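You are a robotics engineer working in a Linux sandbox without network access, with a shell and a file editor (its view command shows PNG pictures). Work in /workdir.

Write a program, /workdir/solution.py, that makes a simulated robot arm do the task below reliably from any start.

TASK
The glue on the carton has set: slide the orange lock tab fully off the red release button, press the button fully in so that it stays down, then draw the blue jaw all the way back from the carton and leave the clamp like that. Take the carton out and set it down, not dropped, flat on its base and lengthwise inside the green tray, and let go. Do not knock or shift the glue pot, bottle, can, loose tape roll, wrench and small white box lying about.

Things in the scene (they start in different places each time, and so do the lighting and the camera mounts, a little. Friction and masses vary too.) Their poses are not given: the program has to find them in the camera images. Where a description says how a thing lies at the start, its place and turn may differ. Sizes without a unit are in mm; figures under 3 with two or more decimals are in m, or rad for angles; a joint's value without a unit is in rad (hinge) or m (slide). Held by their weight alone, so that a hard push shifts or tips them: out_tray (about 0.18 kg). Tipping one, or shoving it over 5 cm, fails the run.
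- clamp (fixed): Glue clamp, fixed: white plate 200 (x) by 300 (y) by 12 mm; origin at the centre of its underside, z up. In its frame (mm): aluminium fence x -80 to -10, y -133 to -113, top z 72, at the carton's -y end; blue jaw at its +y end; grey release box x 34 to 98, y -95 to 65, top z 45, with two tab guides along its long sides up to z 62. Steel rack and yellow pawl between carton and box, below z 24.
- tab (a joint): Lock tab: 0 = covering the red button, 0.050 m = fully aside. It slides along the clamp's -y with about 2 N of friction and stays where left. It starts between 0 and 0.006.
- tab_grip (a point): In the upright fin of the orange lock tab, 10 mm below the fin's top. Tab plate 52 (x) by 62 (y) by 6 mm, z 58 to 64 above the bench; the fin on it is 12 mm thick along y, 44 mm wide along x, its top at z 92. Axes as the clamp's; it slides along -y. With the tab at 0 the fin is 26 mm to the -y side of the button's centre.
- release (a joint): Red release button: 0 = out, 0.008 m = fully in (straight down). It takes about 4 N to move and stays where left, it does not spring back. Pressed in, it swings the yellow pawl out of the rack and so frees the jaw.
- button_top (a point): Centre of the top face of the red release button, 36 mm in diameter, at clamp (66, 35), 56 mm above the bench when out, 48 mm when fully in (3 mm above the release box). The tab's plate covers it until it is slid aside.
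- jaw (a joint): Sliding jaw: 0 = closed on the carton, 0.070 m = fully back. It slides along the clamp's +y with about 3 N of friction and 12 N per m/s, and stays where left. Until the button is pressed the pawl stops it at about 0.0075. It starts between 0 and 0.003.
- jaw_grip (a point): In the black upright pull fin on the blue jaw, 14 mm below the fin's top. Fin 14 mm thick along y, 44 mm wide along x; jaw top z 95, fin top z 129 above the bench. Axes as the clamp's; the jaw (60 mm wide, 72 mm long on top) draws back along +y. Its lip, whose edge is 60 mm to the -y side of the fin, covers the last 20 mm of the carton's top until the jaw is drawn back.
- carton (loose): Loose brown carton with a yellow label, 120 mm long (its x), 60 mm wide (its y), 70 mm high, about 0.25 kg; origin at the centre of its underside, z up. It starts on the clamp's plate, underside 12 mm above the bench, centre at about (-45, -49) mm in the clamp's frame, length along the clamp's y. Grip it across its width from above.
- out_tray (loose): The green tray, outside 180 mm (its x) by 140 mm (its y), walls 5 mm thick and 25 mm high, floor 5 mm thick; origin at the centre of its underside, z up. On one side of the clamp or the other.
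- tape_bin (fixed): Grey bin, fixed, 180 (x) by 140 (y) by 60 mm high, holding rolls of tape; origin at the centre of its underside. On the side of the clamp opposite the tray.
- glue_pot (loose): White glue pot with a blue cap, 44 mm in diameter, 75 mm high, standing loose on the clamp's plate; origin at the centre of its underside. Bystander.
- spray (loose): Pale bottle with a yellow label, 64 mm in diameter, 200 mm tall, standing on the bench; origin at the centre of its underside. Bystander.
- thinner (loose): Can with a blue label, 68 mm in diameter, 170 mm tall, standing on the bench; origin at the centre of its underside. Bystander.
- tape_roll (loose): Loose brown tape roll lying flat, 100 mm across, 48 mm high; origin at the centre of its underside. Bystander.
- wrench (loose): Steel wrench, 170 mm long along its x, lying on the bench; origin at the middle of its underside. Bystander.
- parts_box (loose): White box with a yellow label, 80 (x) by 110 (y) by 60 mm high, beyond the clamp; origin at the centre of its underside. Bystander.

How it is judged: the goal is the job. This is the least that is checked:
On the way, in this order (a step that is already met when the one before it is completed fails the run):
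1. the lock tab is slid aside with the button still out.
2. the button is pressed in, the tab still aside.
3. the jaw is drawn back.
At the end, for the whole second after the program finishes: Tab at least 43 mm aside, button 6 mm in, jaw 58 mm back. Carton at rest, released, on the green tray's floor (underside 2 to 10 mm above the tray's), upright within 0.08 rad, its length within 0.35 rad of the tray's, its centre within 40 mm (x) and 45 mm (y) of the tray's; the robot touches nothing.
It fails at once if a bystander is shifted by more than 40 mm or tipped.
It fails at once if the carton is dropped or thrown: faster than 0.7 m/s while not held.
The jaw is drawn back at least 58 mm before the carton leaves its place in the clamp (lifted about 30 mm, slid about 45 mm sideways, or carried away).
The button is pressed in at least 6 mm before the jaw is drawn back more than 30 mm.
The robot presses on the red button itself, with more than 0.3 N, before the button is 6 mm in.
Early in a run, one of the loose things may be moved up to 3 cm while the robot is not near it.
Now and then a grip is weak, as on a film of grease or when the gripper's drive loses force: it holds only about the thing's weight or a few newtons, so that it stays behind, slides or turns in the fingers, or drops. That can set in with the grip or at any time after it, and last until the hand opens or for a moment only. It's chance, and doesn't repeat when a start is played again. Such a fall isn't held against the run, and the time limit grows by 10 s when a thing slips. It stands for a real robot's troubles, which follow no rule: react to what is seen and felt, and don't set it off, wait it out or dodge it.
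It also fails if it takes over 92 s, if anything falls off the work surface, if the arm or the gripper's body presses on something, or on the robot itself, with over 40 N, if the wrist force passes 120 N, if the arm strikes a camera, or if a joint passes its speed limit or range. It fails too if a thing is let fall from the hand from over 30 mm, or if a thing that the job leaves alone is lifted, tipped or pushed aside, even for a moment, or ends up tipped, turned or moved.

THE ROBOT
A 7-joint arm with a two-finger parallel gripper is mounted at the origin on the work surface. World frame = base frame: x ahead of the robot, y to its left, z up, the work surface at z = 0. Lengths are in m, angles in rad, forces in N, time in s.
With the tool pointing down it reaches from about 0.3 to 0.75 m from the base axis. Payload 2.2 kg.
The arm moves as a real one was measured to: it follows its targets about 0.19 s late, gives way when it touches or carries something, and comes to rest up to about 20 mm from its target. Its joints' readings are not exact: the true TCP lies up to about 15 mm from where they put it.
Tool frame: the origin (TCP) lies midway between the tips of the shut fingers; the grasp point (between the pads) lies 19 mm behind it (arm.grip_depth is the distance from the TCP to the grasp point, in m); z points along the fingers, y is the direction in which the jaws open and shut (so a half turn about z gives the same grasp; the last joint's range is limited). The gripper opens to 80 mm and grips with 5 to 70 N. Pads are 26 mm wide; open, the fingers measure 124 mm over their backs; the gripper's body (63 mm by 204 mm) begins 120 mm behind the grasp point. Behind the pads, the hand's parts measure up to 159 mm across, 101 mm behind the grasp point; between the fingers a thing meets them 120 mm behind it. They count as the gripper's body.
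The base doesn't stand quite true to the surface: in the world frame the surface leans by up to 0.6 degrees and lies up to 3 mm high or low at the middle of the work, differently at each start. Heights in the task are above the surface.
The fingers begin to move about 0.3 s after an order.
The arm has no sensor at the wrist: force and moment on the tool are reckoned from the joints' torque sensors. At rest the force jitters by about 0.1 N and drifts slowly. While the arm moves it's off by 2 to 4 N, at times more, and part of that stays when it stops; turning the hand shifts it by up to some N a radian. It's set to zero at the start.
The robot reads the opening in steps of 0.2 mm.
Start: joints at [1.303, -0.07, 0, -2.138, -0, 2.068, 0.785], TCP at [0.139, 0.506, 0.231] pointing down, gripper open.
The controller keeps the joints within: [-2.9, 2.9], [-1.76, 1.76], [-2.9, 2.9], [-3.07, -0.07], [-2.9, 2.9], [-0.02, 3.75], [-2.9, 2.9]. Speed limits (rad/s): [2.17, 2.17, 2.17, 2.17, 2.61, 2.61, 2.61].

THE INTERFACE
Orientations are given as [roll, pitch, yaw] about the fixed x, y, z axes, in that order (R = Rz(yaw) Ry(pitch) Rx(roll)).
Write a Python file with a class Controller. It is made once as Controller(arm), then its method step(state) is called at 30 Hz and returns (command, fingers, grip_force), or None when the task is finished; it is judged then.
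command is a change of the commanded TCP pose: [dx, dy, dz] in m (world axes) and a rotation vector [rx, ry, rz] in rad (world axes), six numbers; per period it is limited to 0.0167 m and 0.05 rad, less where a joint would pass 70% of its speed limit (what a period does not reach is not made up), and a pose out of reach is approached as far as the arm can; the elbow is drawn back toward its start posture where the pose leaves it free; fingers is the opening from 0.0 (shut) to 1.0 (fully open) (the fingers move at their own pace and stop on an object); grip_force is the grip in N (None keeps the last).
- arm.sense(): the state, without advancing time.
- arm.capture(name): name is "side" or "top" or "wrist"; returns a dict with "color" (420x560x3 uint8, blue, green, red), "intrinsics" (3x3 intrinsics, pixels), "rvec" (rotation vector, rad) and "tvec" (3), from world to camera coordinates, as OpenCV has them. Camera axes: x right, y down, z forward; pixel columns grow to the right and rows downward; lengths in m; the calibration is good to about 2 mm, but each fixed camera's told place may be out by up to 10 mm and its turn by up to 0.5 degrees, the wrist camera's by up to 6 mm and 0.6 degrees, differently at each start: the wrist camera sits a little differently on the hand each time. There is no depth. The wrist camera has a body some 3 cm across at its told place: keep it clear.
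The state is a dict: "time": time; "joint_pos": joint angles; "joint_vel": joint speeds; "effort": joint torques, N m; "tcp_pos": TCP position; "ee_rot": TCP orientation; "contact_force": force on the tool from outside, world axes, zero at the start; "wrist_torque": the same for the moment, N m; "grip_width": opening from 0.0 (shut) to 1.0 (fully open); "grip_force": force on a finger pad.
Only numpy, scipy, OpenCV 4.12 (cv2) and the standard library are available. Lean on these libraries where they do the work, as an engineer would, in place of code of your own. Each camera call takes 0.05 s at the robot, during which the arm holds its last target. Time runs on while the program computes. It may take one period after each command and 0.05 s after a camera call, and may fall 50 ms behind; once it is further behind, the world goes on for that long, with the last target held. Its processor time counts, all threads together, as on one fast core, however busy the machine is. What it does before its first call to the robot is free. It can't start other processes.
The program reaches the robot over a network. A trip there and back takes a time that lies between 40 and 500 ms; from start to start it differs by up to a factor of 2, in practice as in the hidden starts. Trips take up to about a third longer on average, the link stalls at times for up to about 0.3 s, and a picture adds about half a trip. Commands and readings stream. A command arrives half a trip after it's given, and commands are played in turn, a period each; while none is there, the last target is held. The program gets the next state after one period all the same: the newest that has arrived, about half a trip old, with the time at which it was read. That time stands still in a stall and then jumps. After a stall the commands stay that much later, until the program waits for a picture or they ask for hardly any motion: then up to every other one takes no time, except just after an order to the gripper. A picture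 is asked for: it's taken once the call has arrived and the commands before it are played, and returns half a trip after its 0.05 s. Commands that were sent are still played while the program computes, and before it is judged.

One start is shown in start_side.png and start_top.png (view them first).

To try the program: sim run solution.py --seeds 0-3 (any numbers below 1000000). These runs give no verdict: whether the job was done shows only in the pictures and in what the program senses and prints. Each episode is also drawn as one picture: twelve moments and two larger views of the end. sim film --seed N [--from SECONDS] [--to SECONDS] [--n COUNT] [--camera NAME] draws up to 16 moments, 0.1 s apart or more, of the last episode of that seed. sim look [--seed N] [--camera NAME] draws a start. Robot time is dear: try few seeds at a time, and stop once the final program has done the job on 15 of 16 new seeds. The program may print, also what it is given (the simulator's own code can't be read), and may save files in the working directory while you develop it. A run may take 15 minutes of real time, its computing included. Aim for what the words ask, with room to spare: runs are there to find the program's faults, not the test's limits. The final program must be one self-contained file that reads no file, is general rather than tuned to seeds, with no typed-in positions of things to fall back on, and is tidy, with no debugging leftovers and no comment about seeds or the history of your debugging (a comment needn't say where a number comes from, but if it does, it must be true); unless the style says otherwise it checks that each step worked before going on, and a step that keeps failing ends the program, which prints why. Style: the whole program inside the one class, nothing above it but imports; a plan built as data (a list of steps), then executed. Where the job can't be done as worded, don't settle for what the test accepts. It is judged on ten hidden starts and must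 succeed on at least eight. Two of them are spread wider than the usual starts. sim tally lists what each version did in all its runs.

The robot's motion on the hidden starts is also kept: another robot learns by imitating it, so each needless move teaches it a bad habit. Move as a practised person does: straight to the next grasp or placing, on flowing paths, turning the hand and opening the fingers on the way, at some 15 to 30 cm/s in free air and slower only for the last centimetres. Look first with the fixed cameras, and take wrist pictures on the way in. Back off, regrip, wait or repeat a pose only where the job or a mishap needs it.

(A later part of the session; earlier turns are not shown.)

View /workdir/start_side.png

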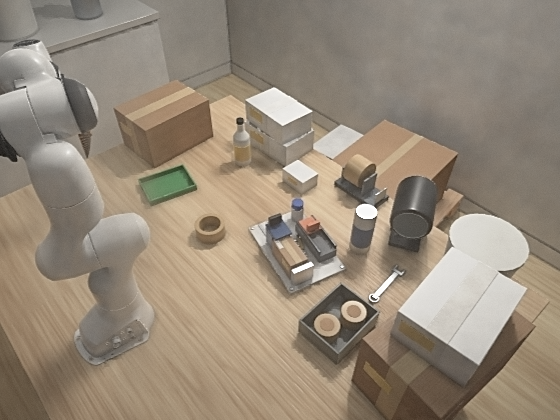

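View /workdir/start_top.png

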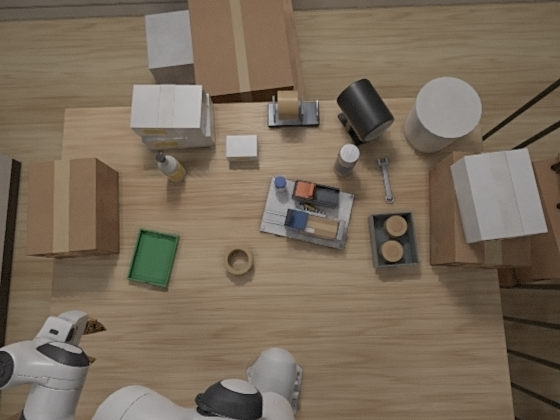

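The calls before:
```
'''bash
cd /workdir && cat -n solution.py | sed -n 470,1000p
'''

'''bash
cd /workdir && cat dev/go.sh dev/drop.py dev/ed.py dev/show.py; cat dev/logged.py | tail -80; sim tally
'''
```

```text
   470	
   471	    def moved_by(self, x, y, z):
   472	        return self.planar(x, y, 0, z)
   473	
   474	    def seat_carton(self):
   475	        self.pose["carton"] = self.pose["clamp"] @ self.planar(-0.045, -0.049, np.pi / 2, 0.012)
   476	
   477	    def hand_as_read(self):
   478	        return self.matrix(Rotation.from_euler("xyz", self.state["ee_rot"]), self.state["tcp_pos"])
   479	
   480	    def hand(self, as_read=None):
   481	        """The hand's pose, freed of the twist in its readings, which turns with the arm's base joint."""
   482	        pose = self.hand_as_read() if as_read is None else as_read
   483	        twist = Rotation.from_euler("z", np.arctan2(pose[1, 3], pose[0, 3])).apply(self.twist)
   484	        return self.matrix(Rotation.from_rotvec(twist) * Rotation.from_matrix(pose[:3, :3]), pose[:3, 3])
   485	
   486	    def tips_on_clamp(self):
   487	        return self.apply(np.linalg.inv(self.pose["clamp"]), self.state["tcp_pos"])
   488	
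   489	    def raised_to(self, z):
   490	        return np.r_[self.goal[:2], max(z, self.goal[2]), self.goal[3:]]
   491	
   492	    def hand_yaw(self, position, yaw):
   493	        """Of the two hand yaws along a line, the nearer one that the last joint allows."""
   494	        options = yaw + np.pi * np.arange(-2, 3)
   495	        last_joint = np.pi / 4 + np.arctan2(position[1], position[0]) - options
   496	        options = options[np.abs(last_joint) < 2.6]
   497	        return options[np.argmin(np.abs(options - self.goal[5]))]
   498	
   499	    def at_clamp(self, x, y, z, lean=0.0):
   500	        """Hand pose with the fingers' flat sides facing along the slides."""
   501	        clamp = self.pose["clamp"]
   502	        position = self.apply(clamp, np.array([x, y, z]) / 1000)
   503	        return np.r_[position, np.pi - lean * self.LEAN, 0, self.heading(clamp) + np.pi / 2]
   504	
   505	    def hand_pose(self, frame, hand_in_frame):
   506	        """A hand pose given in a frame, or in that frame turned half round if the arm likes that better."""
   507	        pose = frame @ hand_in_frame
   508	        yaw = self.hand_yaw(pose[:2, 3], self.heading(pose))
   509	        if np.cos(yaw - self.heading(pose)) < 0:
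   510	            pose = frame @ self.planar(0, 0, np.pi) @ hand_in_frame
   511	        roll, pitch, turn = Rotation.from_matrix(pose[:3, :3]).as_euler("xyz")
   512	        return np.r_[pose[:3, 3], roll % (2 * np.pi), pitch, np.unwrap([yaw, turn])[1]]
   513	
   514	    def over(self, frame, z):
   515	        return self.hand_pose(frame, self.matrix(Rotation.from_euler("x", np.pi), (0, 0, z)))
   516	
   517	    def placing(self, target, z):
   518	        """Hand pose that has the held carton level, with its underside z above the target."""
   519	        return self.hand_pose(target, self.moved_by(0, 0, z) @ np.linalg.inv(self.in_hand @ self.underside))
   520	
   521	    def destination(self):
   522	        """Where the held carton goes: into the tray or, if it is toppled, onto free bench nearby."""
   523	        if self.upright():
   524	            tray = self.pose["tray"]
   525	            level = self.planar(*tray[:2, 3], self.heading(tray), tray[2, 3])
   526	            return level @ self.moved_by(0, -self.outward() * self.tray_shift, 0.005)
   527	        spots, room = self.free_bench()
   528	        reach = np.linalg.norm(spots[:, :2], axis=1)
   529	        distance = np.linalg.norm(spots[:, :2] - self.pose["carton"][:2, 3], axis=1)
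   530	        x, y, z = spots[np.argmax(np.minimum(room, 0.14) - 0.05 * distance - (np.abs(reach - 0.47) > 0.13))]
   531	        return self.planar(x, y, np.arctan2(y, x), z)
   532	
   533	    def way_to(self, target):
   534	        """Hand poses from above the carton, over whatever of the clamp is in the way, to above the target."""
   535	        start, end = self.goal, self.placing(target, 0.07)
   536	        shares = np.linspace(0, 1, 21)[:, None]
   537	        way = start + shares * (end - start)
   538	        # The way bows a little towards the robot, as tall things stand at the back of the bench.
   539	        bow = 0.1 * np.linalg.norm((end - start)[:2]) * np.sin(np.pi * shares)
   540	        way[:, :2] -= bow * way[:, :2] / np.linalg.norm(way[:, :2], axis=1, keepdims=True)
   541	        low, high, _ = self.boxes("clamp")
   542	        spots = self.apply(np.linalg.inv(self.pose["clamp"]), way[:, :3])[:, None, :2]
   543	        near = np.linalg.norm(spots - np.clip(spots, low[:, :2], high[:, :2]), axis=2) < 0.085
   544	        glue_pot, white_box = 0.087, 0.06
   545	        tallest = max(glue_pot, (near * high[:, 2]).max()) if near.any() else white_box
   546	        past = max(10, np.flatnonzero(near.any(1)).max(initial=0))
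   547	        way[:, 2] = end[2] + np.interp(range(21), (past, 20.1), (tallest + 0.025 - 0.07, 0))
   548	        return way
   549	
   550	    # --------------------------------------------------------------------- motion
   551	
   552	    def start_motion(self, state):
   553	        self.window = np.hanning(15)[1:-1] / np.hanning(15).sum()
   554	        self.rest_at(np.r_[state["tcp_pos"], np.pi, 0, state["ee_rot"][2]])
   555	        self.trim = np.zeros(6)
   556	        self.trimming = True
   557	        self.drag = np.zeros(7)
   558	        self.sent = (state["tcp_pos"].copy(), Rotation.from_euler("xyz", state["ee_rot"]))
   559	
   560	    def rest_at(self, pose):
   561	        self.goal = pose
   562	        self.goals = deque([pose] * len(self.window), maxlen=len(self.window))
   563	        self.trail = deque([pose] * 14, maxlen=14)
   564	
   565	    def jacobian(self, depth=0.0):
   566	        """From joint speeds to the speed and spin of the point that lies depth behind the fingertips."""
   567	        frames = [np.eye(4)]
   568	        for (a, d, alpha), angle in zip(self.LINKS, self.state["joint_pos"]):
   569	            turn = Rotation.from_euler("XZ", (np.radians(alpha), angle))
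   570	            frames.append(frames[-1] @ self.matrix(turn, turn.apply((0, 0, d)) + (a, 0, 0)))
   571	        axes, origins = np.array(frames)[1:, :3, 2], np.array(frames)[1:, :3, 3]
   572	        return np.c_[np.cross(axes, self.state["tcp_pos"] - depth * axes[-1] - origins), axes].T
   573	
   574	    def lead(self):
   575	        """How far the command must run ahead of the path to make up for friction, damping and sag."""
   576	        old, new = self.trail[-2], self.trail[-1]
   577	        turn = Rotation.from_euler("xyz", new[3:]) * Rotation.from_euler("xyz", old[3:]).inv()
   578	        wanted = np.r_[new[:3] - old[:3], turn.as_rotvec()] / self.DT
   579	        tips, flange = self.jacobian(), self.jacobian(self.FLANGE_DEPTH)
   580	        speeds = self.state["joint_vel"]
   581	        speeds = speeds + np.linalg.pinv(tips, rcond=0.02) @ (wanted - tips @ speeds)
   582	        self.drag = np.clip(self.drag + np.clip(speeds * self.DT / 0.003, -0.35, 0.35), -1, 1)
   583	        springs = self.JOINT_SPRINGS + flange.T @ self.FLANGE_SPRINGS @ flange
   584	        dampers = self.JOINT_DAMPERS + flange.T @ self.FLANGE_DAMPERS @ flange
   585	        torques = self.FRICTION * self.drag + dampers @ speeds + self.SAG
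   586	        return tips @ np.linalg.solve(springs, torques) - self.LAG * wanted
   587	
   588	    def path_error(self):
   589	        """The way from the hand to the nearest pose of its recent path, which it follows late."""
   590	        trail = np.array(self.trail)
   591	        trail = np.linspace(trail[:-1], trail[1:], 6).reshape(-1, 6)
   592	        turns = Rotation.from_euler("xyz", trail[:, 3:]) * Rotation.from_matrix(self.hand()[:3, :3].T)
   593	        errors = np.c_[trail[:, :3] - self.state["tcp_pos"], turns.as_rotvec()]
   594	        return errors[np.argmin(np.linalg.norm(errors * (1, 1, 1, 0.1, 0.1, 0.1), axis=1))]
   595	
   596	    def tick(self):
   597	        """One command: the smoothed goal, its lead, and a trim that takes out the error that is left."""
   598	        self.goals.append(self.goal)
   599	        target = self.window @ np.array(self.goals)
   600	        self.trail.append(target)
   601	        if self.trimming:
   602	            limit = np.repeat([0.025, 0.12], 3)
   603	            error = np.clip(self.path_error(), -limit / 4, limit / 4)
   604	            self.trim = np.clip(self.trim + self.TRIM_RATE * self.DT * error, -limit, limit)
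   605	        offset = self.trim + self.lead()
   606	
   607	        position, rotation = self.sent
   608	        shift = target[:3] + offset[:3] - position
   609	        turn = (Rotation.from_rotvec(offset[3:]) * Rotation.from_euler("xyz", target[3:])
   610	                * rotation.inv()).as_rotvec()
   611	        shift /= max(1, np.linalg.norm(shift) / 0.016)
   612	        turn /= max(1, np.linalg.norm(turn) / 0.048)
   613	        self.sent = (position + shift, Rotation.from_rotvec(turn) * rotation)
   614	        return np.r_[shift, turn]
   615	
   616	    def travel(self, poses, speed, until=lambda: False):
   617	        """Leads the goal through the poses. It does not wait for the arm, so moves flow together."""
   618	        poses = np.vstack([self.goal, poses])
   619	        legs = np.diff(poses, axis=0)
   620	        times = np.cumsum(np.maximum(np.linalg.norm(legs[:, :3], axis=1) / speed,
   621	                                     np.linalg.norm(legs[:, 3:], axis=1) / self.TURN_RATE))
   622	        for time in np.linspace(0, times[-1], max(1, round(times[-1] / self.DT)) + 1)[1:]:
   623	            if until():
   624	                return
   625	            self.goal = np.array([np.interp(time, np.r_[0, times], column) for column in poses.T])
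   626	            yield self.tick()
   627	
   628	    def hold(self, duration, until=lambda: False):
   629	        for _ in range(round(duration / self.DT)):
   630	            if until():
   631	                return
   632	            yield self.tick()
   633	
   634	    def push(self, stop, speed, force, until=lambda: False):
   635	        """Moves to an end stop and on until it resists, then eases off; returns whether it resisted."""
   636	        direction = (stop - self.goal)[:3] / np.linalg.norm((stop - self.goal)[:3])
   637	        baseline = self.state["contact_force"]
   638	
   639	        def resisted():
   640	            load = (baseline - self.state["contact_force"]) @ direction
   641	            beyond = (self.trail[-1] - stop)[:3] @ direction > 0
   642	            self.trimming = load < 3 and not beyond
   643	            stalled = abs(self.jacobian()[:3] @ self.state["joint_vel"] @ direction) < 0.012
   644	            return load > (force if stalled else 2 * force)
   645	
   646	        def done():
   647	            return until() or resisted()
   648	
   649	        for depth, pace in ((0.015, speed), (0.04, 0.04)):
   650	            yield from self.travel([stop + np.r_[depth * direction, 0, 0, 0]], pace, until=done)
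   651	        yield from self.hold(0.5, until=done)
   652	        stopped = resisted()
   653	        self.ease_off()
   654	        return stopped
   655	
   656	    def ease_off(self):
   657	        self.trimming = True
   658	        self.rest_at(np.r_[self.state["tcp_pos"], self.trail[-1][3:]])
   659	
   660	    # --------------------------------------------------------------------- vision
   661	
   662	    @staticmethod
   663	    def features(bgr):
   664	        """Brightness, redness and blueness as logarithms: shade hardly changes the last two."""
   665	        blue, green, red = np.moveaxis(np.log(np.asarray(bgr, np.float32) + 12), -1, 0)
   666	        return np.stack([0.4 * green, red - green, blue - green], axis=-1)
   667	
   668	    @staticmethod
   669	    def cue(name, features):
   670	        """What sets a thing apart. For the tray any greenness counts in full, as glare pales it."""
   671	        if name == "tray":
   672	            return np.clip(features[..., 1:2], -0.06, 0.1) * np.float32([0, 1, 0])
   673	        if name == "fingers":
   674	            return np.clip(features[..., 1:2] - features[..., 2:], 0.3, 0.6) * np.float32([1, 0, 0])
   675	        return features
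   676	
   677	    @staticmethod
   678	    def project(view, points):
   679	        pixels = (points @ view.extrinsics[:3, :3].T + view.extrinsics[:3, 3]) @ view.intrinsics.T
   680	        return pixels[..., :2] / pixels[..., 2:]
   681	
   682	    @staticmethod
   683	    def sample(image, pixels):
   684	        pixels = pixels.astype(np.float32)
   685	        return cv2.remap(image, pixels[..., 0], pixels[..., 1], cv2.INTER_LINEAR)
   686	
   687	    def capture(self, camera):
   688	        picture = self.arm.capture(camera)
   689	        return SimpleNamespace(
   690	            image=self.features(cv2.GaussianBlur(picture["color"], (0, 0), 0.7)),
   691	            clear=np.ones(picture["color"].shape[:2], np.uint8),
   692	            intrinsics=np.asarray(picture["intrinsics"]),
   693	            extrinsics=self.matrix(Rotation.from_rotvec(np.ravel(picture["rvec"])), np.ravel(picture["tvec"])))
   694	
   695	    def look(self, camera):
   696	        """A picture with a corrected camera pose and with the fingers masked out."""
   697	        view = self.capture(camera)
   698	        if camera != "wrist":
   699	            view.extrinsics = view.extrinsics @ self.moved_by(*-self.top_offset)
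   700	            return view
   701	        view.hand = self.hand(np.linalg.inv(view.extrinsics) @ self.told_mount)
   702	        view.extrinsics = self.mount @ np.linalg.inv(view.hand)
   703	        self.state = self.arm.sense()
   704	        for side in (-1, 1):
   705	            self.mask(view, self.apply(view.hand, self.on_finger(self.FINGER_HULL, side)))
   706	        return view
   707	
   708	    def mask(self, view, corners):
   709	        cv2.fillConvexPoly(view.clear, cv2.convexHull(self.project(view, corners).astype(np.int32)), 0)
   710	
   711	    def on_finger(self, points, side):
   712	        return (np.array(points) + (0, 40 * self.state["grip_width"], 0)) * (1, side, 1) / 1000
   713	
   714	    def calibrate_wrist(self):
   715	        """Finds how the wrist camera really sits on the hand from the outline of the fingers."""
   716	        view = self.capture("wrist")
   717	        self.told_mount = view.extrinsics = view.extrinsics @ self.hand_as_read()
   718	        points, tangents = [], []
   719	        for side, edge in product((-1, 1), self.FINGER_OUTLINE):
   720	            start, end = self.on_finger(edge, side)
   721	            points.append(np.linspace(start, end, 20)[2:-2])
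   722	            tangents.append(np.tile((start - end) * side, (16, 1)))
   723	        points, tangents = np.vstack(points), np.vstack(tangents)
   724	        contrast = np.tile([1.0, 0, 0], (len(points), 1))
   725	
   726	        def moved(x):
   727	            return self.matrix(Rotation.from_rotvec(x[3:]), x[:3]) @ self.told_mount
< truncated lines 259-308 >
...           shares = (np.arange(count)[:, None] + 0.5) / count
   778	                    points.append(corners[i] + shares * (corners[i | 4 >> axis] - corners[i]))
   779	                    tangents += [self.pose[name][:3, axis]] * count
   780	                    owners += [owner] * count
   781	        points, owners = np.vstack(points), np.array(owners)
   782	        world = self.apply(self.pose[name], points)
   783	        pixels, normals = self.project(view, world), self.edge_normals(view, world, np.array(tangents))
   784	        probes = np.vstack([pixels, pixels + 0.3 * normals, pixels - 0.3 * normals])
   785	        depth, colour = self.cast(view, probes, self.pose)
   786	        contrast = np.subtract(*np.split(self.cue(name, colour), 3)[1:])
   787	        size = np.linalg.norm(contrast, axis=1)
   788	        visible = depth[:len(points)] > self.apply(view.extrinsics, world)[:, 2] - 0.001
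   789	        contrast /= np.maximum(size, 1e-6)[:, None]
   790	        keep = visible & (self.sample(view.clear, pixels[None])[0] > 0)
   791	        if name == "carton":
   792	            # It is much the colour of the bench, so on its outline any contrast counts.
   793	            # Faces seen edge-on are left out.
   794	            contrast[owners == 0], size[owners == 0] = 0, 1
   795	            rays = np.linalg.inv(view.extrinsics @ self.pose[name])[:3, 3] - points
   796	            offsets = points - self.CARTON_MIDDLE
   797	            faces = np.sign(offsets) * (np.abs(offsets) > (0.059, 0.029, 0.034))
   798	            keep &= (faces * rays).max(1) > 0.12 * np.linalg.norm(rays, axis=1)
   799	        keep &= size > 0.02
   800	        return points[keep], owners[keep], normals[keep], contrast[keep]
   801	
   802	    def align(self, name, view, place, normals, contrast, sigma, reaches):
   803	        """Moves the points place(x) onto the picture's edges; returns x and the share that agree."""
   804	        x = np.zeros(len(sigma))
   805	        for reach in reaches:
   806	            offsets = np.arange(-reach - 1, reach + 1.1, 0.5)
   807	            pixels = self.project(view, place(x * sigma))
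   808	            lines = pixels[:, None] + offsets[:, None] * normals[:, None]
   809	            profile, clear = self.cue(name, self.sample(view.image, lines)), self.sample(view.clear, lines)
   810	            steps = profile[:, 4:] - profile[:, :-4]
   811	            rise = np.where(contrast.any(1, keepdims=True), np.einsum("nkc,nc->nk", steps, contrast),
   812	                            np.linalg.norm(steps, axis=2)) * clear[:, 4:] * clear[:, :-4]
   813	            best = np.argmax(rise * np.exp(-0.5 * (offsets[2:-2] / reach) ** 2), axis=1)
   814	            found = pixels + offsets[2:-2][best, None] * normals
   815	            weight = np.clip(rise[np.arange(len(best)), best] / 0.06, 0, 1)
   816	            scale = max(0.7, reach / 4)
   817	
   818	            def misses(x):
   819	                return np.sum((self.project(view, place(x * sigma)) - found) * normals, axis=1)
   820	
   821	            def residuals(x):
   822	                miss = misses(x) / scale
   823	                return np.r_[weight * miss / np.sqrt(1 + miss ** 2 / 4), 2 * x]
   824	
   825	            x = least_squares(residuals, x, max_nfev=5).x
   826	        return x * sigma, np.mean((np.abs(misses(x)) < 1.2) & (weight > 0.4))
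   827	
   828	    def fit(self, name, view, height, tilt, passes=((12, 6), (4, 2))):
   829	        """Refines a thing's pose, and the clamp's slides; returns the share of its edges that agree."""
   830	        slides = list(self.slide) if name == "clamp" else []
   831	        sigma = np.r_[0.01, 0.01, height, tilt, tilt, 0.05, [0.004] * len(slides)]
   832	        zoom = np.clip(0.4 / (view.extrinsics @ self.pose[name])[2, 3], 0.5, 1)
   833	        for reaches in passes:
   834	            points, owners, normals, contrast = self.edges(name, view)
   835	            if len(points) < 15:
   836	                return 0.0
   837	            carried = np.array([shape[7] for shape in self.SHAPES[name]])[owners]
   838	            axes = np.array([np.outer(carried == slide, self.SLIDE_AXES[slide]) for slide in slides])
   839	            axes = axes.reshape(len(slides), len(points), 3)
   840	
   841	            def moved(x):
   842	                return self.pose[name] @ self.matrix(Rotation.from_rotvec(x[3:6]), x[:3])
   843	
   844	            def place(x):
   845	                return self.apply(moved(x), points + np.tensordot(x[6:], axes, 1))
   846	
   847	            x, share = self.align(name, view, place, normals, contrast, sigma, np.multiply(reaches, zoom))
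   848	            self.pose[name] = moved(x)
   849	            for slide, change in zip(slides, x[6:]):
   850	                self.slide[slide] += change
   851	        return share
   852	
   853	    def nearby(self, pose, reach, spacing):
   854	        steps = np.arange(-reach, reach + spacing / 2, spacing)
   855	        poses = np.tile(pose, (len(steps) ** 2, 1, 1))
   856	        poses[:, :2, 3] += list(product(steps, steps))
   857	        return poses
   858	
   859	    def colour_peaks(self, name, view, redness):
   860	        """Poses, at every turn, that put the tab or the tray on the reddest or greenest spots in reach."""
   861	        anchor, blur = (np.array([0.066, 0.027, 0.07]), 3) if name == "clamp" else (np.zeros(3), 14)
   862	        grid = np.stack(np.meshgrid(np.arange(0.2, 0.85, 0.004), np.arange(-0.65, 0.65, 0.004), anchor[2]), -1)[:, :, 0]
   863	        seen = self.cue(name, self.sample(view.image, self.project(view, grid)))
   864	        strength = cv2.GaussianBlur(redness * seen[..., 1], (0, 0), blur)
   865	        peaks = strength == maximum_filter(strength, 15)
   866	        turns = np.array([self.planar(0, 0, yaw) for yaw in np.arange(-np.pi, np.pi, 0.1)])
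   867	        turns[:, :3, 3] = -turns[:, :3, :3] @ anchor
   868	        spots = grid[peaks][np.argsort(-strength[peaks])[:4]]
   869	        return np.concatenate([self.planar(x, y, 0, z) @ turns for x, y, z in spots])
   870	
   871	    def search(self, name, view, poses):
   872	        """Takes the pose at which the picture's colours correlate best with the thing's, seen from above."""
   873	        low, high, colours = self.boxes(name)
   874	        spots = qmc.scale(self.scatter, low[:, :2].min(0) - 0.025, high[:, :2].max(0) + 0.025)
   875	        tops = high[:, 2] * np.all((spots[:, None] > low[:, :2]) & (spots[:, None] < high[:, :2]), axis=2)
   876	        points = np.c_[spots, tops.max(1)]
   877	        expected = np.where(points[:, 2:] > 0, colours[tops.argmax(1)], self.features(self.COLOURS["bench"]))
   878	        expected = self.cue(name, expected)
   879	        cameras = (view.intrinsics @ view.extrinsics[:3] @ poses).astype(np.float32)
   880	        pixels = cameras @ np.c_[points, np.ones(len(points))].T.astype(np.float32)
   881	        pixels = (pixels[:, :2] / pixels[:, 2:]).transpose(0, 2, 1)
   882	        clear = self.sample(view.clear, pixels).astype(np.float32)
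   883	        seen = self.cue(name, self.sample(view.image, pixels)) * clear[..., None]
   884	        count = clear.sum(1) + 1e-6
   885	        seen_sum, expected_sum = np.einsum("nkc->nc", seen), clear @ expected
   886	        covariance = np.einsum("nkc,kc->n", seen, expected) - (seen_sum * expected_sum).sum(1) / count
   887	        seen_spread = np.einsum("nkc,nkc->n", seen, seen) - (seen_sum ** 2).sum(1) / count
   888	        expected_spread = clear @ (expected ** 2).sum(1) - (expected_sum ** 2).sum(1) / count
   889	        scores = covariance / np.sqrt((seen_spread + 0.05) * (expected_spread + 0.05))
   890	        self.pose[name] = poses[np.argmax(scores)]
   891	
   892	    def refit_clamp(self, view):
   893	        before, slide = self.pose["clamp"], dict(self.slide)
   894	        if self.fit("clamp", view, height=0.003, tilt=0.005) < 0.4:
   895	            self.pose["clamp"], self.slide = before, slide
   896	
   897	    def refit_tray(self, view, reach=0.0):
   898	        before = self.pose["tray"]
   899	        if reach:
   900	            self.search("tray", view, self.nearby(before, reach, 0.006))
   901	        if self.fit("tray", view, height=0.002, tilt=0.004) < 0.75:
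   902	            self.pose["tray"] = before
   903	
   904	    def best_fit(self, view, starts, tilt):
   905	        """Fits the carton from each start, keeps the best in edges and markings, and returns its share."""
   906	        for passes in (((10, 5),), ((5, 3), (3, 3))):
   907	            fits = []
   908	            for start in starts:
   909	                self.pose["carton"] = start
   910	                share = self.fit("carton", view, 0.012, tilt, passes)
   911	                fits.append((share + self.likeness(view), share, self.pose["carton"]))
   912	            fits.sort(key=lambda fit: -fit[0])
   913	            starts = [pose for *_, pose in fits[:5]]
   914	        _, share, self.pose["carton"] = fits[0]
   915	        return share
   916	
   917	    def likeness(self, view):
   918	        """Correlation of the picture's tint with that of the carton's tape and labels, within its outline."""
   919	        outline = cv2.convexHull(self.project(view, self.apply(self.pose["carton"], self.corners("carton")))
   920	                                 .astype(np.int32))
   921	        inside = cv2.fillConvexPoly(np.zeros_like(view.clear), outline, 1) & view.clear
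   922	        rows, columns = 3 * np.array(np.nonzero(inside[::3, ::3]))
   923	        if len(rows) < 20:
   924	            return 0.0
   925	        seen = view.image[rows, columns, 1:]
   926	        expected = self.cast(view, np.c_[columns, rows], ["carton"])[1][:, 1:]
   927	        seen, expected = seen - seen.mean(0), expected - expected.mean(0)
   928	        return np.sum(seen * expected) / (np.linalg.norm(seen) * np.linalg.norm(expected) + 0.01)
   929	
   930	    def fallen_poses(self, view, spot):
   931	        """Ways in which the carton could lie in the brown rectangles of about its size near the spot."""
   932	        cell = 0.0025
   933	        steps = np.arange(-0.24, 0.24, cell)
   934	        plane = np.stack(np.meshgrid(steps, steps, 0), -1)[:, :, 0]
   935	        view_clear = cv2.erode(view.clear, np.ones((5, 5), np.uint8), borderValue=0)
   936	        brown = self.features(self.COLOURS["brown"])
   937	        found = []
   938	        for yaw in np.arange(0, np.pi, 0.07):
   939	            frame = self.planar(*spot, yaw, self.pose["clamp"][2, 3] + 0.07)
   940	            pixels = self.project(view, self.apply(frame, plane))
   941	            seen, clear = self.sample(view.image, pixels), self.sample(view_clear, pixels)
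   942	            score = 0
   943	            for axis, length, apart in ((0, 40, 13), (1, 20, 24)):
   944	                slope = cv2.blur(np.gradient(seen, axis=axis) * clear[..., None], np.roll((length, 1), axis))
   945	                line = maximum_filter(np.tanh(np.linalg.norm(slope, axis=2) / 0.02), np.roll((5, 1), axis))
   946	                score = score + np.roll(line, apart, axis) + np.roll(line, -apart, axis)
   947	            brownness = np.exp(-np.sum((seen - brown)[..., 1:] ** 2, axis=2) / 0.15 ** 2) * clear
   948	            score = score * cv2.blur(brownness.astype(np.float32), (40, 20))
   949	            for peak in np.argsort(-(score * (score == maximum_filter(score, 15))).ravel())[:3]:
   950	                found.append((score.flat[peak], frame @ self.moved_by(*plane.reshape(-1, 3)[peak])))
   951	        found.sort(key=lambda entry: -entry[0])
   952	        faces = []
   953	        for score, face in found:
   954	            if score > 0.75 * found[0][0] and all(np.linalg.norm((face - other)[:2, 3]) > 0.02 for other in faces):
   955	                faces.append(face)
   956	        # Each face in turn is uppermost, level or propped up on something.
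   957	        rolls = np.r_[np.linspace(-np.pi / 2, np.pi / 2, 11), np.pi]
   958	        poses = []
   959	        for face, end, roll in product(faces[:2], (0, np.pi), rolls):
   960	            turn = Rotation.from_euler("xz", (roll, end))
   961	            quarter = np.round(roll / (np.pi / 2)) * np.pi / 2
   962	            upper = self.CARTON_MIDDLE + (0, 0.03 * np.sin(quarter), 0.035 * np.cos(quarter))
   963	            poses.append(face @ self.matrix(turn, -turn.apply(upper)))
   964	        return poses
   965	
   966	    def button_shows(self, view):
   967	        """Fully in, the red button is sunk in its dark collar."""
   968	        disc = np.array(list(product(np.arange(0.052, 0.081, 0.002), np.arange(0.021, 0.05, 0.002), [0.052])))
   969	        pixels = self.project(view, self.apply(self.pose["clamp"], disc))[None]
   970	        _, redness, blueness = self.sample(view.image, pixels)[0].T
   971	        return np.sum((redness > 0.35) & (blueness > -0.15) & (self.sample(view.clear, pixels)[0] > 0)) > 5
   972	
   973	    def unlike_bench(self, view, points):
   974	        """How far the picture at points on the bench is from bare bench, in tint and in darkness."""
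   975	        bare = np.median(self.sample(view.image, self.project(view, self.bench_grid())), axis=(0, 1))
   976	        difference = self.sample(view.image, self.project(view, points)) - bare
   977	        return np.hypot(difference[..., 1], 0.5 * difference[..., 2]), -difference[..., 0]
   978	
   979	    def bench_grid(self):
   980	        steps = np.arange(0.15, 0.75, 0.004), np.arange(-0.55, 0.55, 0.004), self.pose["clamp"][2, 3]
   981	        return np.stack(np.meshgrid(*steps), -1)[:, :, 0]
   982	
   983	    def free_bench(self):
   984	        """Spots on the bench and how far each was, at the start, from anything standing there."""
   985	        grid, view = self.bench_grid(), self.first_top
   986	        tint, darkness = self.unlike_bench(view, grid)
   987	        bare = (tint < 0.06) & (np.hypot(*np.gradient(cv2.GaussianBlur(darkness, (0, 0), 1))) < 0.016)
   988	        room = distance_transform_edt(np.pad(bare, 1), 0.004)[1:-1, 1:-1]
   989	        return grid.reshape(-1, 3), room.ravel()
   990	
   991	    def outward(self):
   992	        """Along the tray's y, the side away from the clamp."""
   993	        return np.sign(self.pose["tray"][:3, 1] @ (self.pose["tray"] - self.pose["clamp"])[:3, 3])
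   994	
   995	    def choose_place(self, top):
   996	        """Finds the tray again. The hand is wider than the tray, so it keeps off what stands beside it."""
   997	        self.refit_tray(top, reach=0.042)
   998	        distances = np.arange(0.16, 0.084, -0.002)
   999	        strip = np.stack(np.meshgrid(np.linspace(-0.04, 0.04, 9), self.outward() * distances, 0), -1)[:, :, 0]
  1000	        tint, darkness = np.quantile(self.unlike_bench(top, self.apply(self.pose["tray"], strip)), 0.7, axis=2)
```

```text
cd /workdir; cat solution.py dev/wrap.py $2 > dev/logged.py; sim run dev/logged.py --seeds $1
Logged=Controller
class Controller(Logged):
    """Test only: lets the carton go once, part of the way through the carry."""
    t0=None; done=False
    def lost(s): return super().lost() or (s.t0 is not None and not s.done and s.state['time']>s.t0+s.td+.6)
    def step(s,st):
        c=super().step(st)
        if c is None: return c
        if s.t0 is None and s.cur.startswith('lift'):
            s.t0=st['time']; s.td=DROP(s); print('forced drop after',s.td)
        if s.t0 is not None and s.cur.startswith('find'): s.done=True
        if s.t0 is not None and not s.done and st['time']>s.t0+s.td: return c[0],1.0,c[2]
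        return c
DROP=lambda s:{0:1.0,1:1.3,2:1.6,3:1.6}[int(np.argmin(np.abs(s.pose['clamp'][1,3]-np.array([-.026,.128,.036,.102]))))]
class Ed:
    def __init__(s): s.s=open('/workdir/solution.py').read()
    def rep(s,a,b):
        assert s.s.count(a)==1,(s.s.count(a),a)
        s.s=s.s.replace(a,b)
    def between(s,a,b,new):
        i=s.s.index(a); j=s.s.index(b,i) if b else len(s.s); s.s=s.s[:i]+new+s.s[j:]
    def save(s): open('/workdir/solution.py','w').write(s.s)
import pickle,sys,cv2,numpy as np
np.set_printoptions(precision=1,suppress=True,linewidth=200,formatter=dict(float=lambda v:'%6.1f'%v))
d=pickle.load(open(sys.argv[1],'rb')); k=int(sys.argv[2]) if len(sys.argv)>2 else 0
ims=[]
for i,p in enumerate(d['pics']):
    im=p['color'].copy()
    for j,n,px in d['fits']:
        if j==i:
            for q in px.round().astype(int): cv2.circle(im,tuple(q),1 if p['name']=='wrist' else 0,dict(clamp=(0,255,255),carton=(255,0,255),tray=(0,0,255))[n],-1)
    cv2.putText(im,'%d %.1f %s'%(i,p['st']['time'],p['cur']),(5,15),0,.5,(255,255,255),1); ims.append(im)
ims=ims[2:]
while len(ims)%3: ims.append(ims[0]*0)
cv2.imwrite('/workdir/dev/m.png',np.vstack([np.hstack(ims[i:i+3]) for i in range(0,len(ims),3)]))
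if k:
  for i,l in enumerate(d['log']):
    if i%k==0 and l['clamp'] is not None:
        C=np.linalg.inv(l['clamp']); f=lambda p:(C[:3,:3]@p+C[:3,3])*1000; st=l['st']
        print('%5.2f'%st['time'],l['cur'][:5],'P' if l['push'] else ' ',f(l['ref'][:3]),f(st['tcp_pos']),C[:3,:3]@l['trim'][:3]*1000,C[:3,:3]@st['contact_force'],'%.2f %.0f'%(st['grip_width'],st['grip_force']))
            upper = self.CARTON_MIDDLE + (0, 0.03 * np.sin(quarter), 0.035 * np.cos(quarter))
            poses.append(face @ self.matrix(turn, -turn.apply(upper)))
        return poses

    def button_shows(self, view):
        """Fully in, the red button is sunk in its dark collar."""
        disc = np.array(list(product(np.arange(0.052, 0.081, 0.002), np.arange(0.021, 0.05, 0.002), [0.052])))
        pixels = self.project(view, self.apply(self.pose["clamp"], disc))[None]
        _, redness, blueness = self.sample(view.image, pixels)[0].T
        return np.sum((redness > 0.35) & (blueness > -0.15) & (self.sample(view.clear, pixels)[0] > 0)) > 5

    def unlike_bench(self, view, points):
        """How far the picture at points on the bench is from bare bench, in tint and in darkness."""
        bare = np.median(self.sample(view.image, self.project(view, self.bench_grid())), axis=(0, 1))
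        difference = self.sample(view.image, self.project(view, points)) - bare
        return np.hypot(difference[..., 1], 0.5 * difference[..., 2]), -difference[..., 0]

    def bench_grid(self):
        steps = np.arange(0.15, 0.75, 0.004), np.arange(-0.55, 0.55, 0.004), self.pose["clamp"][2, 3]
        return np.stack(np.meshgrid(*steps), -1)[:, :, 0]

    def free_bench(self):
        """Spots on the bench and how far each was, at the start, from anything standing there."""
        grid, view = self.bench_grid(), self.first_top
        tint, darkness = self.unlike_bench(view, grid)
        bare = (tint < 0.06) & (np.hypot(*np.gradient(cv2.GaussianBlur(darkness, (0, 0), 1))) < 0.016)
        room = distance_transform_edt(np.pad(bare, 1), 0.004)[1:-1, 1:-1]
        return grid.reshape(-1, 3), room.ravel()

    def outward(self):
        """Along the tray's y, the side away from the clamp."""
        return np.sign(self.pose["tray"][:3, 1] @ (self.pose["tray"] - self.pose["clamp"])[:3, 3])

    def choose_place(self, top):
        """Finds the tray again. The hand is wider than the tray, so it keeps off what stands beside it."""
        self.refit_tray(top, reach=0.042)
        distances = np.arange(0.16, 0.084, -0.002)
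        strip = np.stack(np.meshgrid(np.linspace(-0.04, 0.04, 9), self.outward() * distances, 0), -1)[:, :, 0]
        tint, darkness = np.quantile(self.unlike_bench(top, self.apply(self.pose["tray"], strip)), 0.7, axis=2)
        # A tall thing fills the far end of the strip. Its foot lies in its own shade.
        taken = np.cumprod(np.hypot(tint, 0.35 * darkness) > 0.055) * (tint[:10].mean() > 0.05)
        foot = distances[taken > 0].min(initial=np.inf)
        self.tray_shift = np.clip(self.HAND_REACH - foot, 0, self.MOST_SHIFT)

import pickle, time, os
Base=Controller; np.set_printoptions(suppress=True,linewidth=200)
class Controller(Base):
    def __init__(s,arm):
        s.log=[]; s.pics=[]; s.fits=[]; s.cur=''
        class A:
            def sense(_): return arm.sense()
            def capture(_,n):
                d=arm.capture(n); s.pics.append(dict(d,name=n,st=arm.sense(),i=len(s.log),cur=s.cur,pose={k:v.copy() for k,v in s.pose.items()},slide=dict(s.slide))); return d
        super().__init__(A())
        def wrap(f,n):
            def g(*a,**k):
                s.cur=n; r=yield from f(*a,**k); print('%.1f done %s'%(s.state['time'],n),r,{k:round(float(v)*1000,1) for k,v in s.slide.items()}); return r
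            return g
        for p in s.plan: p['do']=wrap(p['do'],p['name'])
    def best_fit(s,view,*a,**k):
        s.quiet=True; q=super().best_fit(view,*a,**k); s.quiet=False; P=s.pose["carton"]
        print("   best %.2f"%q,np.round(P[:3,3]*1000),np.round(Rotation.from_matrix(P[:3,:3]).as_euler("xyz"),2)); s.fits.append((len(s.pics)-1,"carton",s.project(view,s.apply(P,s.edges("carton",view)[0])))); return q
    quiet=False
    def fit(s,name,view,*a,**k):
        if s.quiet: return super().fit(name,view,*a,**k)
        b=s.pose[name].copy(); t=time.process_time(); q=super().fit(name,view,*a,**k); t=time.process_time()-t
        P=s.pose[name]; r=lambda v:np.round(v*1000,1)
        print('   fit',name,s.pics[-1]['name'],'%.2f cpu %.2f'%(q,t),r(P[:3,3]),r(Rotation.from_matrix(P[:3,:3]).as_euler('xyz')),'d',r(P[:3,3]-b[:3,3]))
        pts=s.edges(name,view)[0]
        if len(pts): s.fits.append((len(s.pics)-1,name,s.project(view,s.apply(P,pts))))
        return q
    def step(s,st):
        s.hook(st); c=super().step(st)
        s.log.append(dict(st=st,ref=s.trail[-1].copy(),trim=s.trim.copy(),cur=s.cur,f=s.fingers,c=c,clamp=s.pose.get('clamp'),push=not s.trimming))
        if c is None:
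            for n in ('top','side','wrist'): s.arm.capture(n)
            fn='/workdir/data/run_%d_%d.pkl'%(time.time()%100000,os.getpid()); print(fn,np.round(s.twist*1000),np.round(s.top_offset*1000),"shift",s.tray_shift)
            pickle.dump(dict(log=s.log,pics=s.pics,fits=s.fits,twist=s.twist,mount=s.mount,told=s.told_mount,off=s.top_offset),open(fn,'wb'))
        return c
    def hook(s,st): pass
version 1, dev/probe.py: 2 runs, on seeds 0-1; peak wrist force 0 N, highest fall 0 mm, largest shift of a thing to be left alone 0 mm
version 2, dev/explore.py: 2 runs, on seeds 2-3; peak wrist force 2 N, highest fall 0 mm, largest shift of a thing to be left alone 0 mm
version 3, dev/logged.py: 1 runs, on seeds 3; peak wrist force 17 N, highest fall 0 mm, largest shift of a thing to be left alone 0 mm
version 4, dev/logged.py: 4 runs, on seeds 2,4-6; peak wrist force 36 N, highest fall 0 mm, largest shift of a thing to be left alone 0 mm
version 5, dev/logged.py: 4 runs, on seeds 4-7; peak wrist force 18 N, highest fall 91 mm, largest shift of a thing to be left alone 0 mm
version 6, dev/logged.py: 12 runs, on seeds 20-31; peak wrist force 27 N, highest fall 0 mm, largest shift of a thing to be left alone 0 mm
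version 7, dev/logged.py: 3 runs, on seeds 22,27-28; peak wrist force 19 N, highest fall 24 mm, largest shift of a thing to be left alone 0 mm
version 8, dev/logged.py: 4 runs, on seeds 4-7; peak wrist force 43 N, highest fall 99 mm, largest shift of a thing to be left alone 4 mm
version 9, dev/logged.py: 1 runs, on seeds 27; peak wrist force 19 N, highest fall 0 mm, largest shift of a thing to be left alone 0 mm
The program as it stands hasn't run.
```

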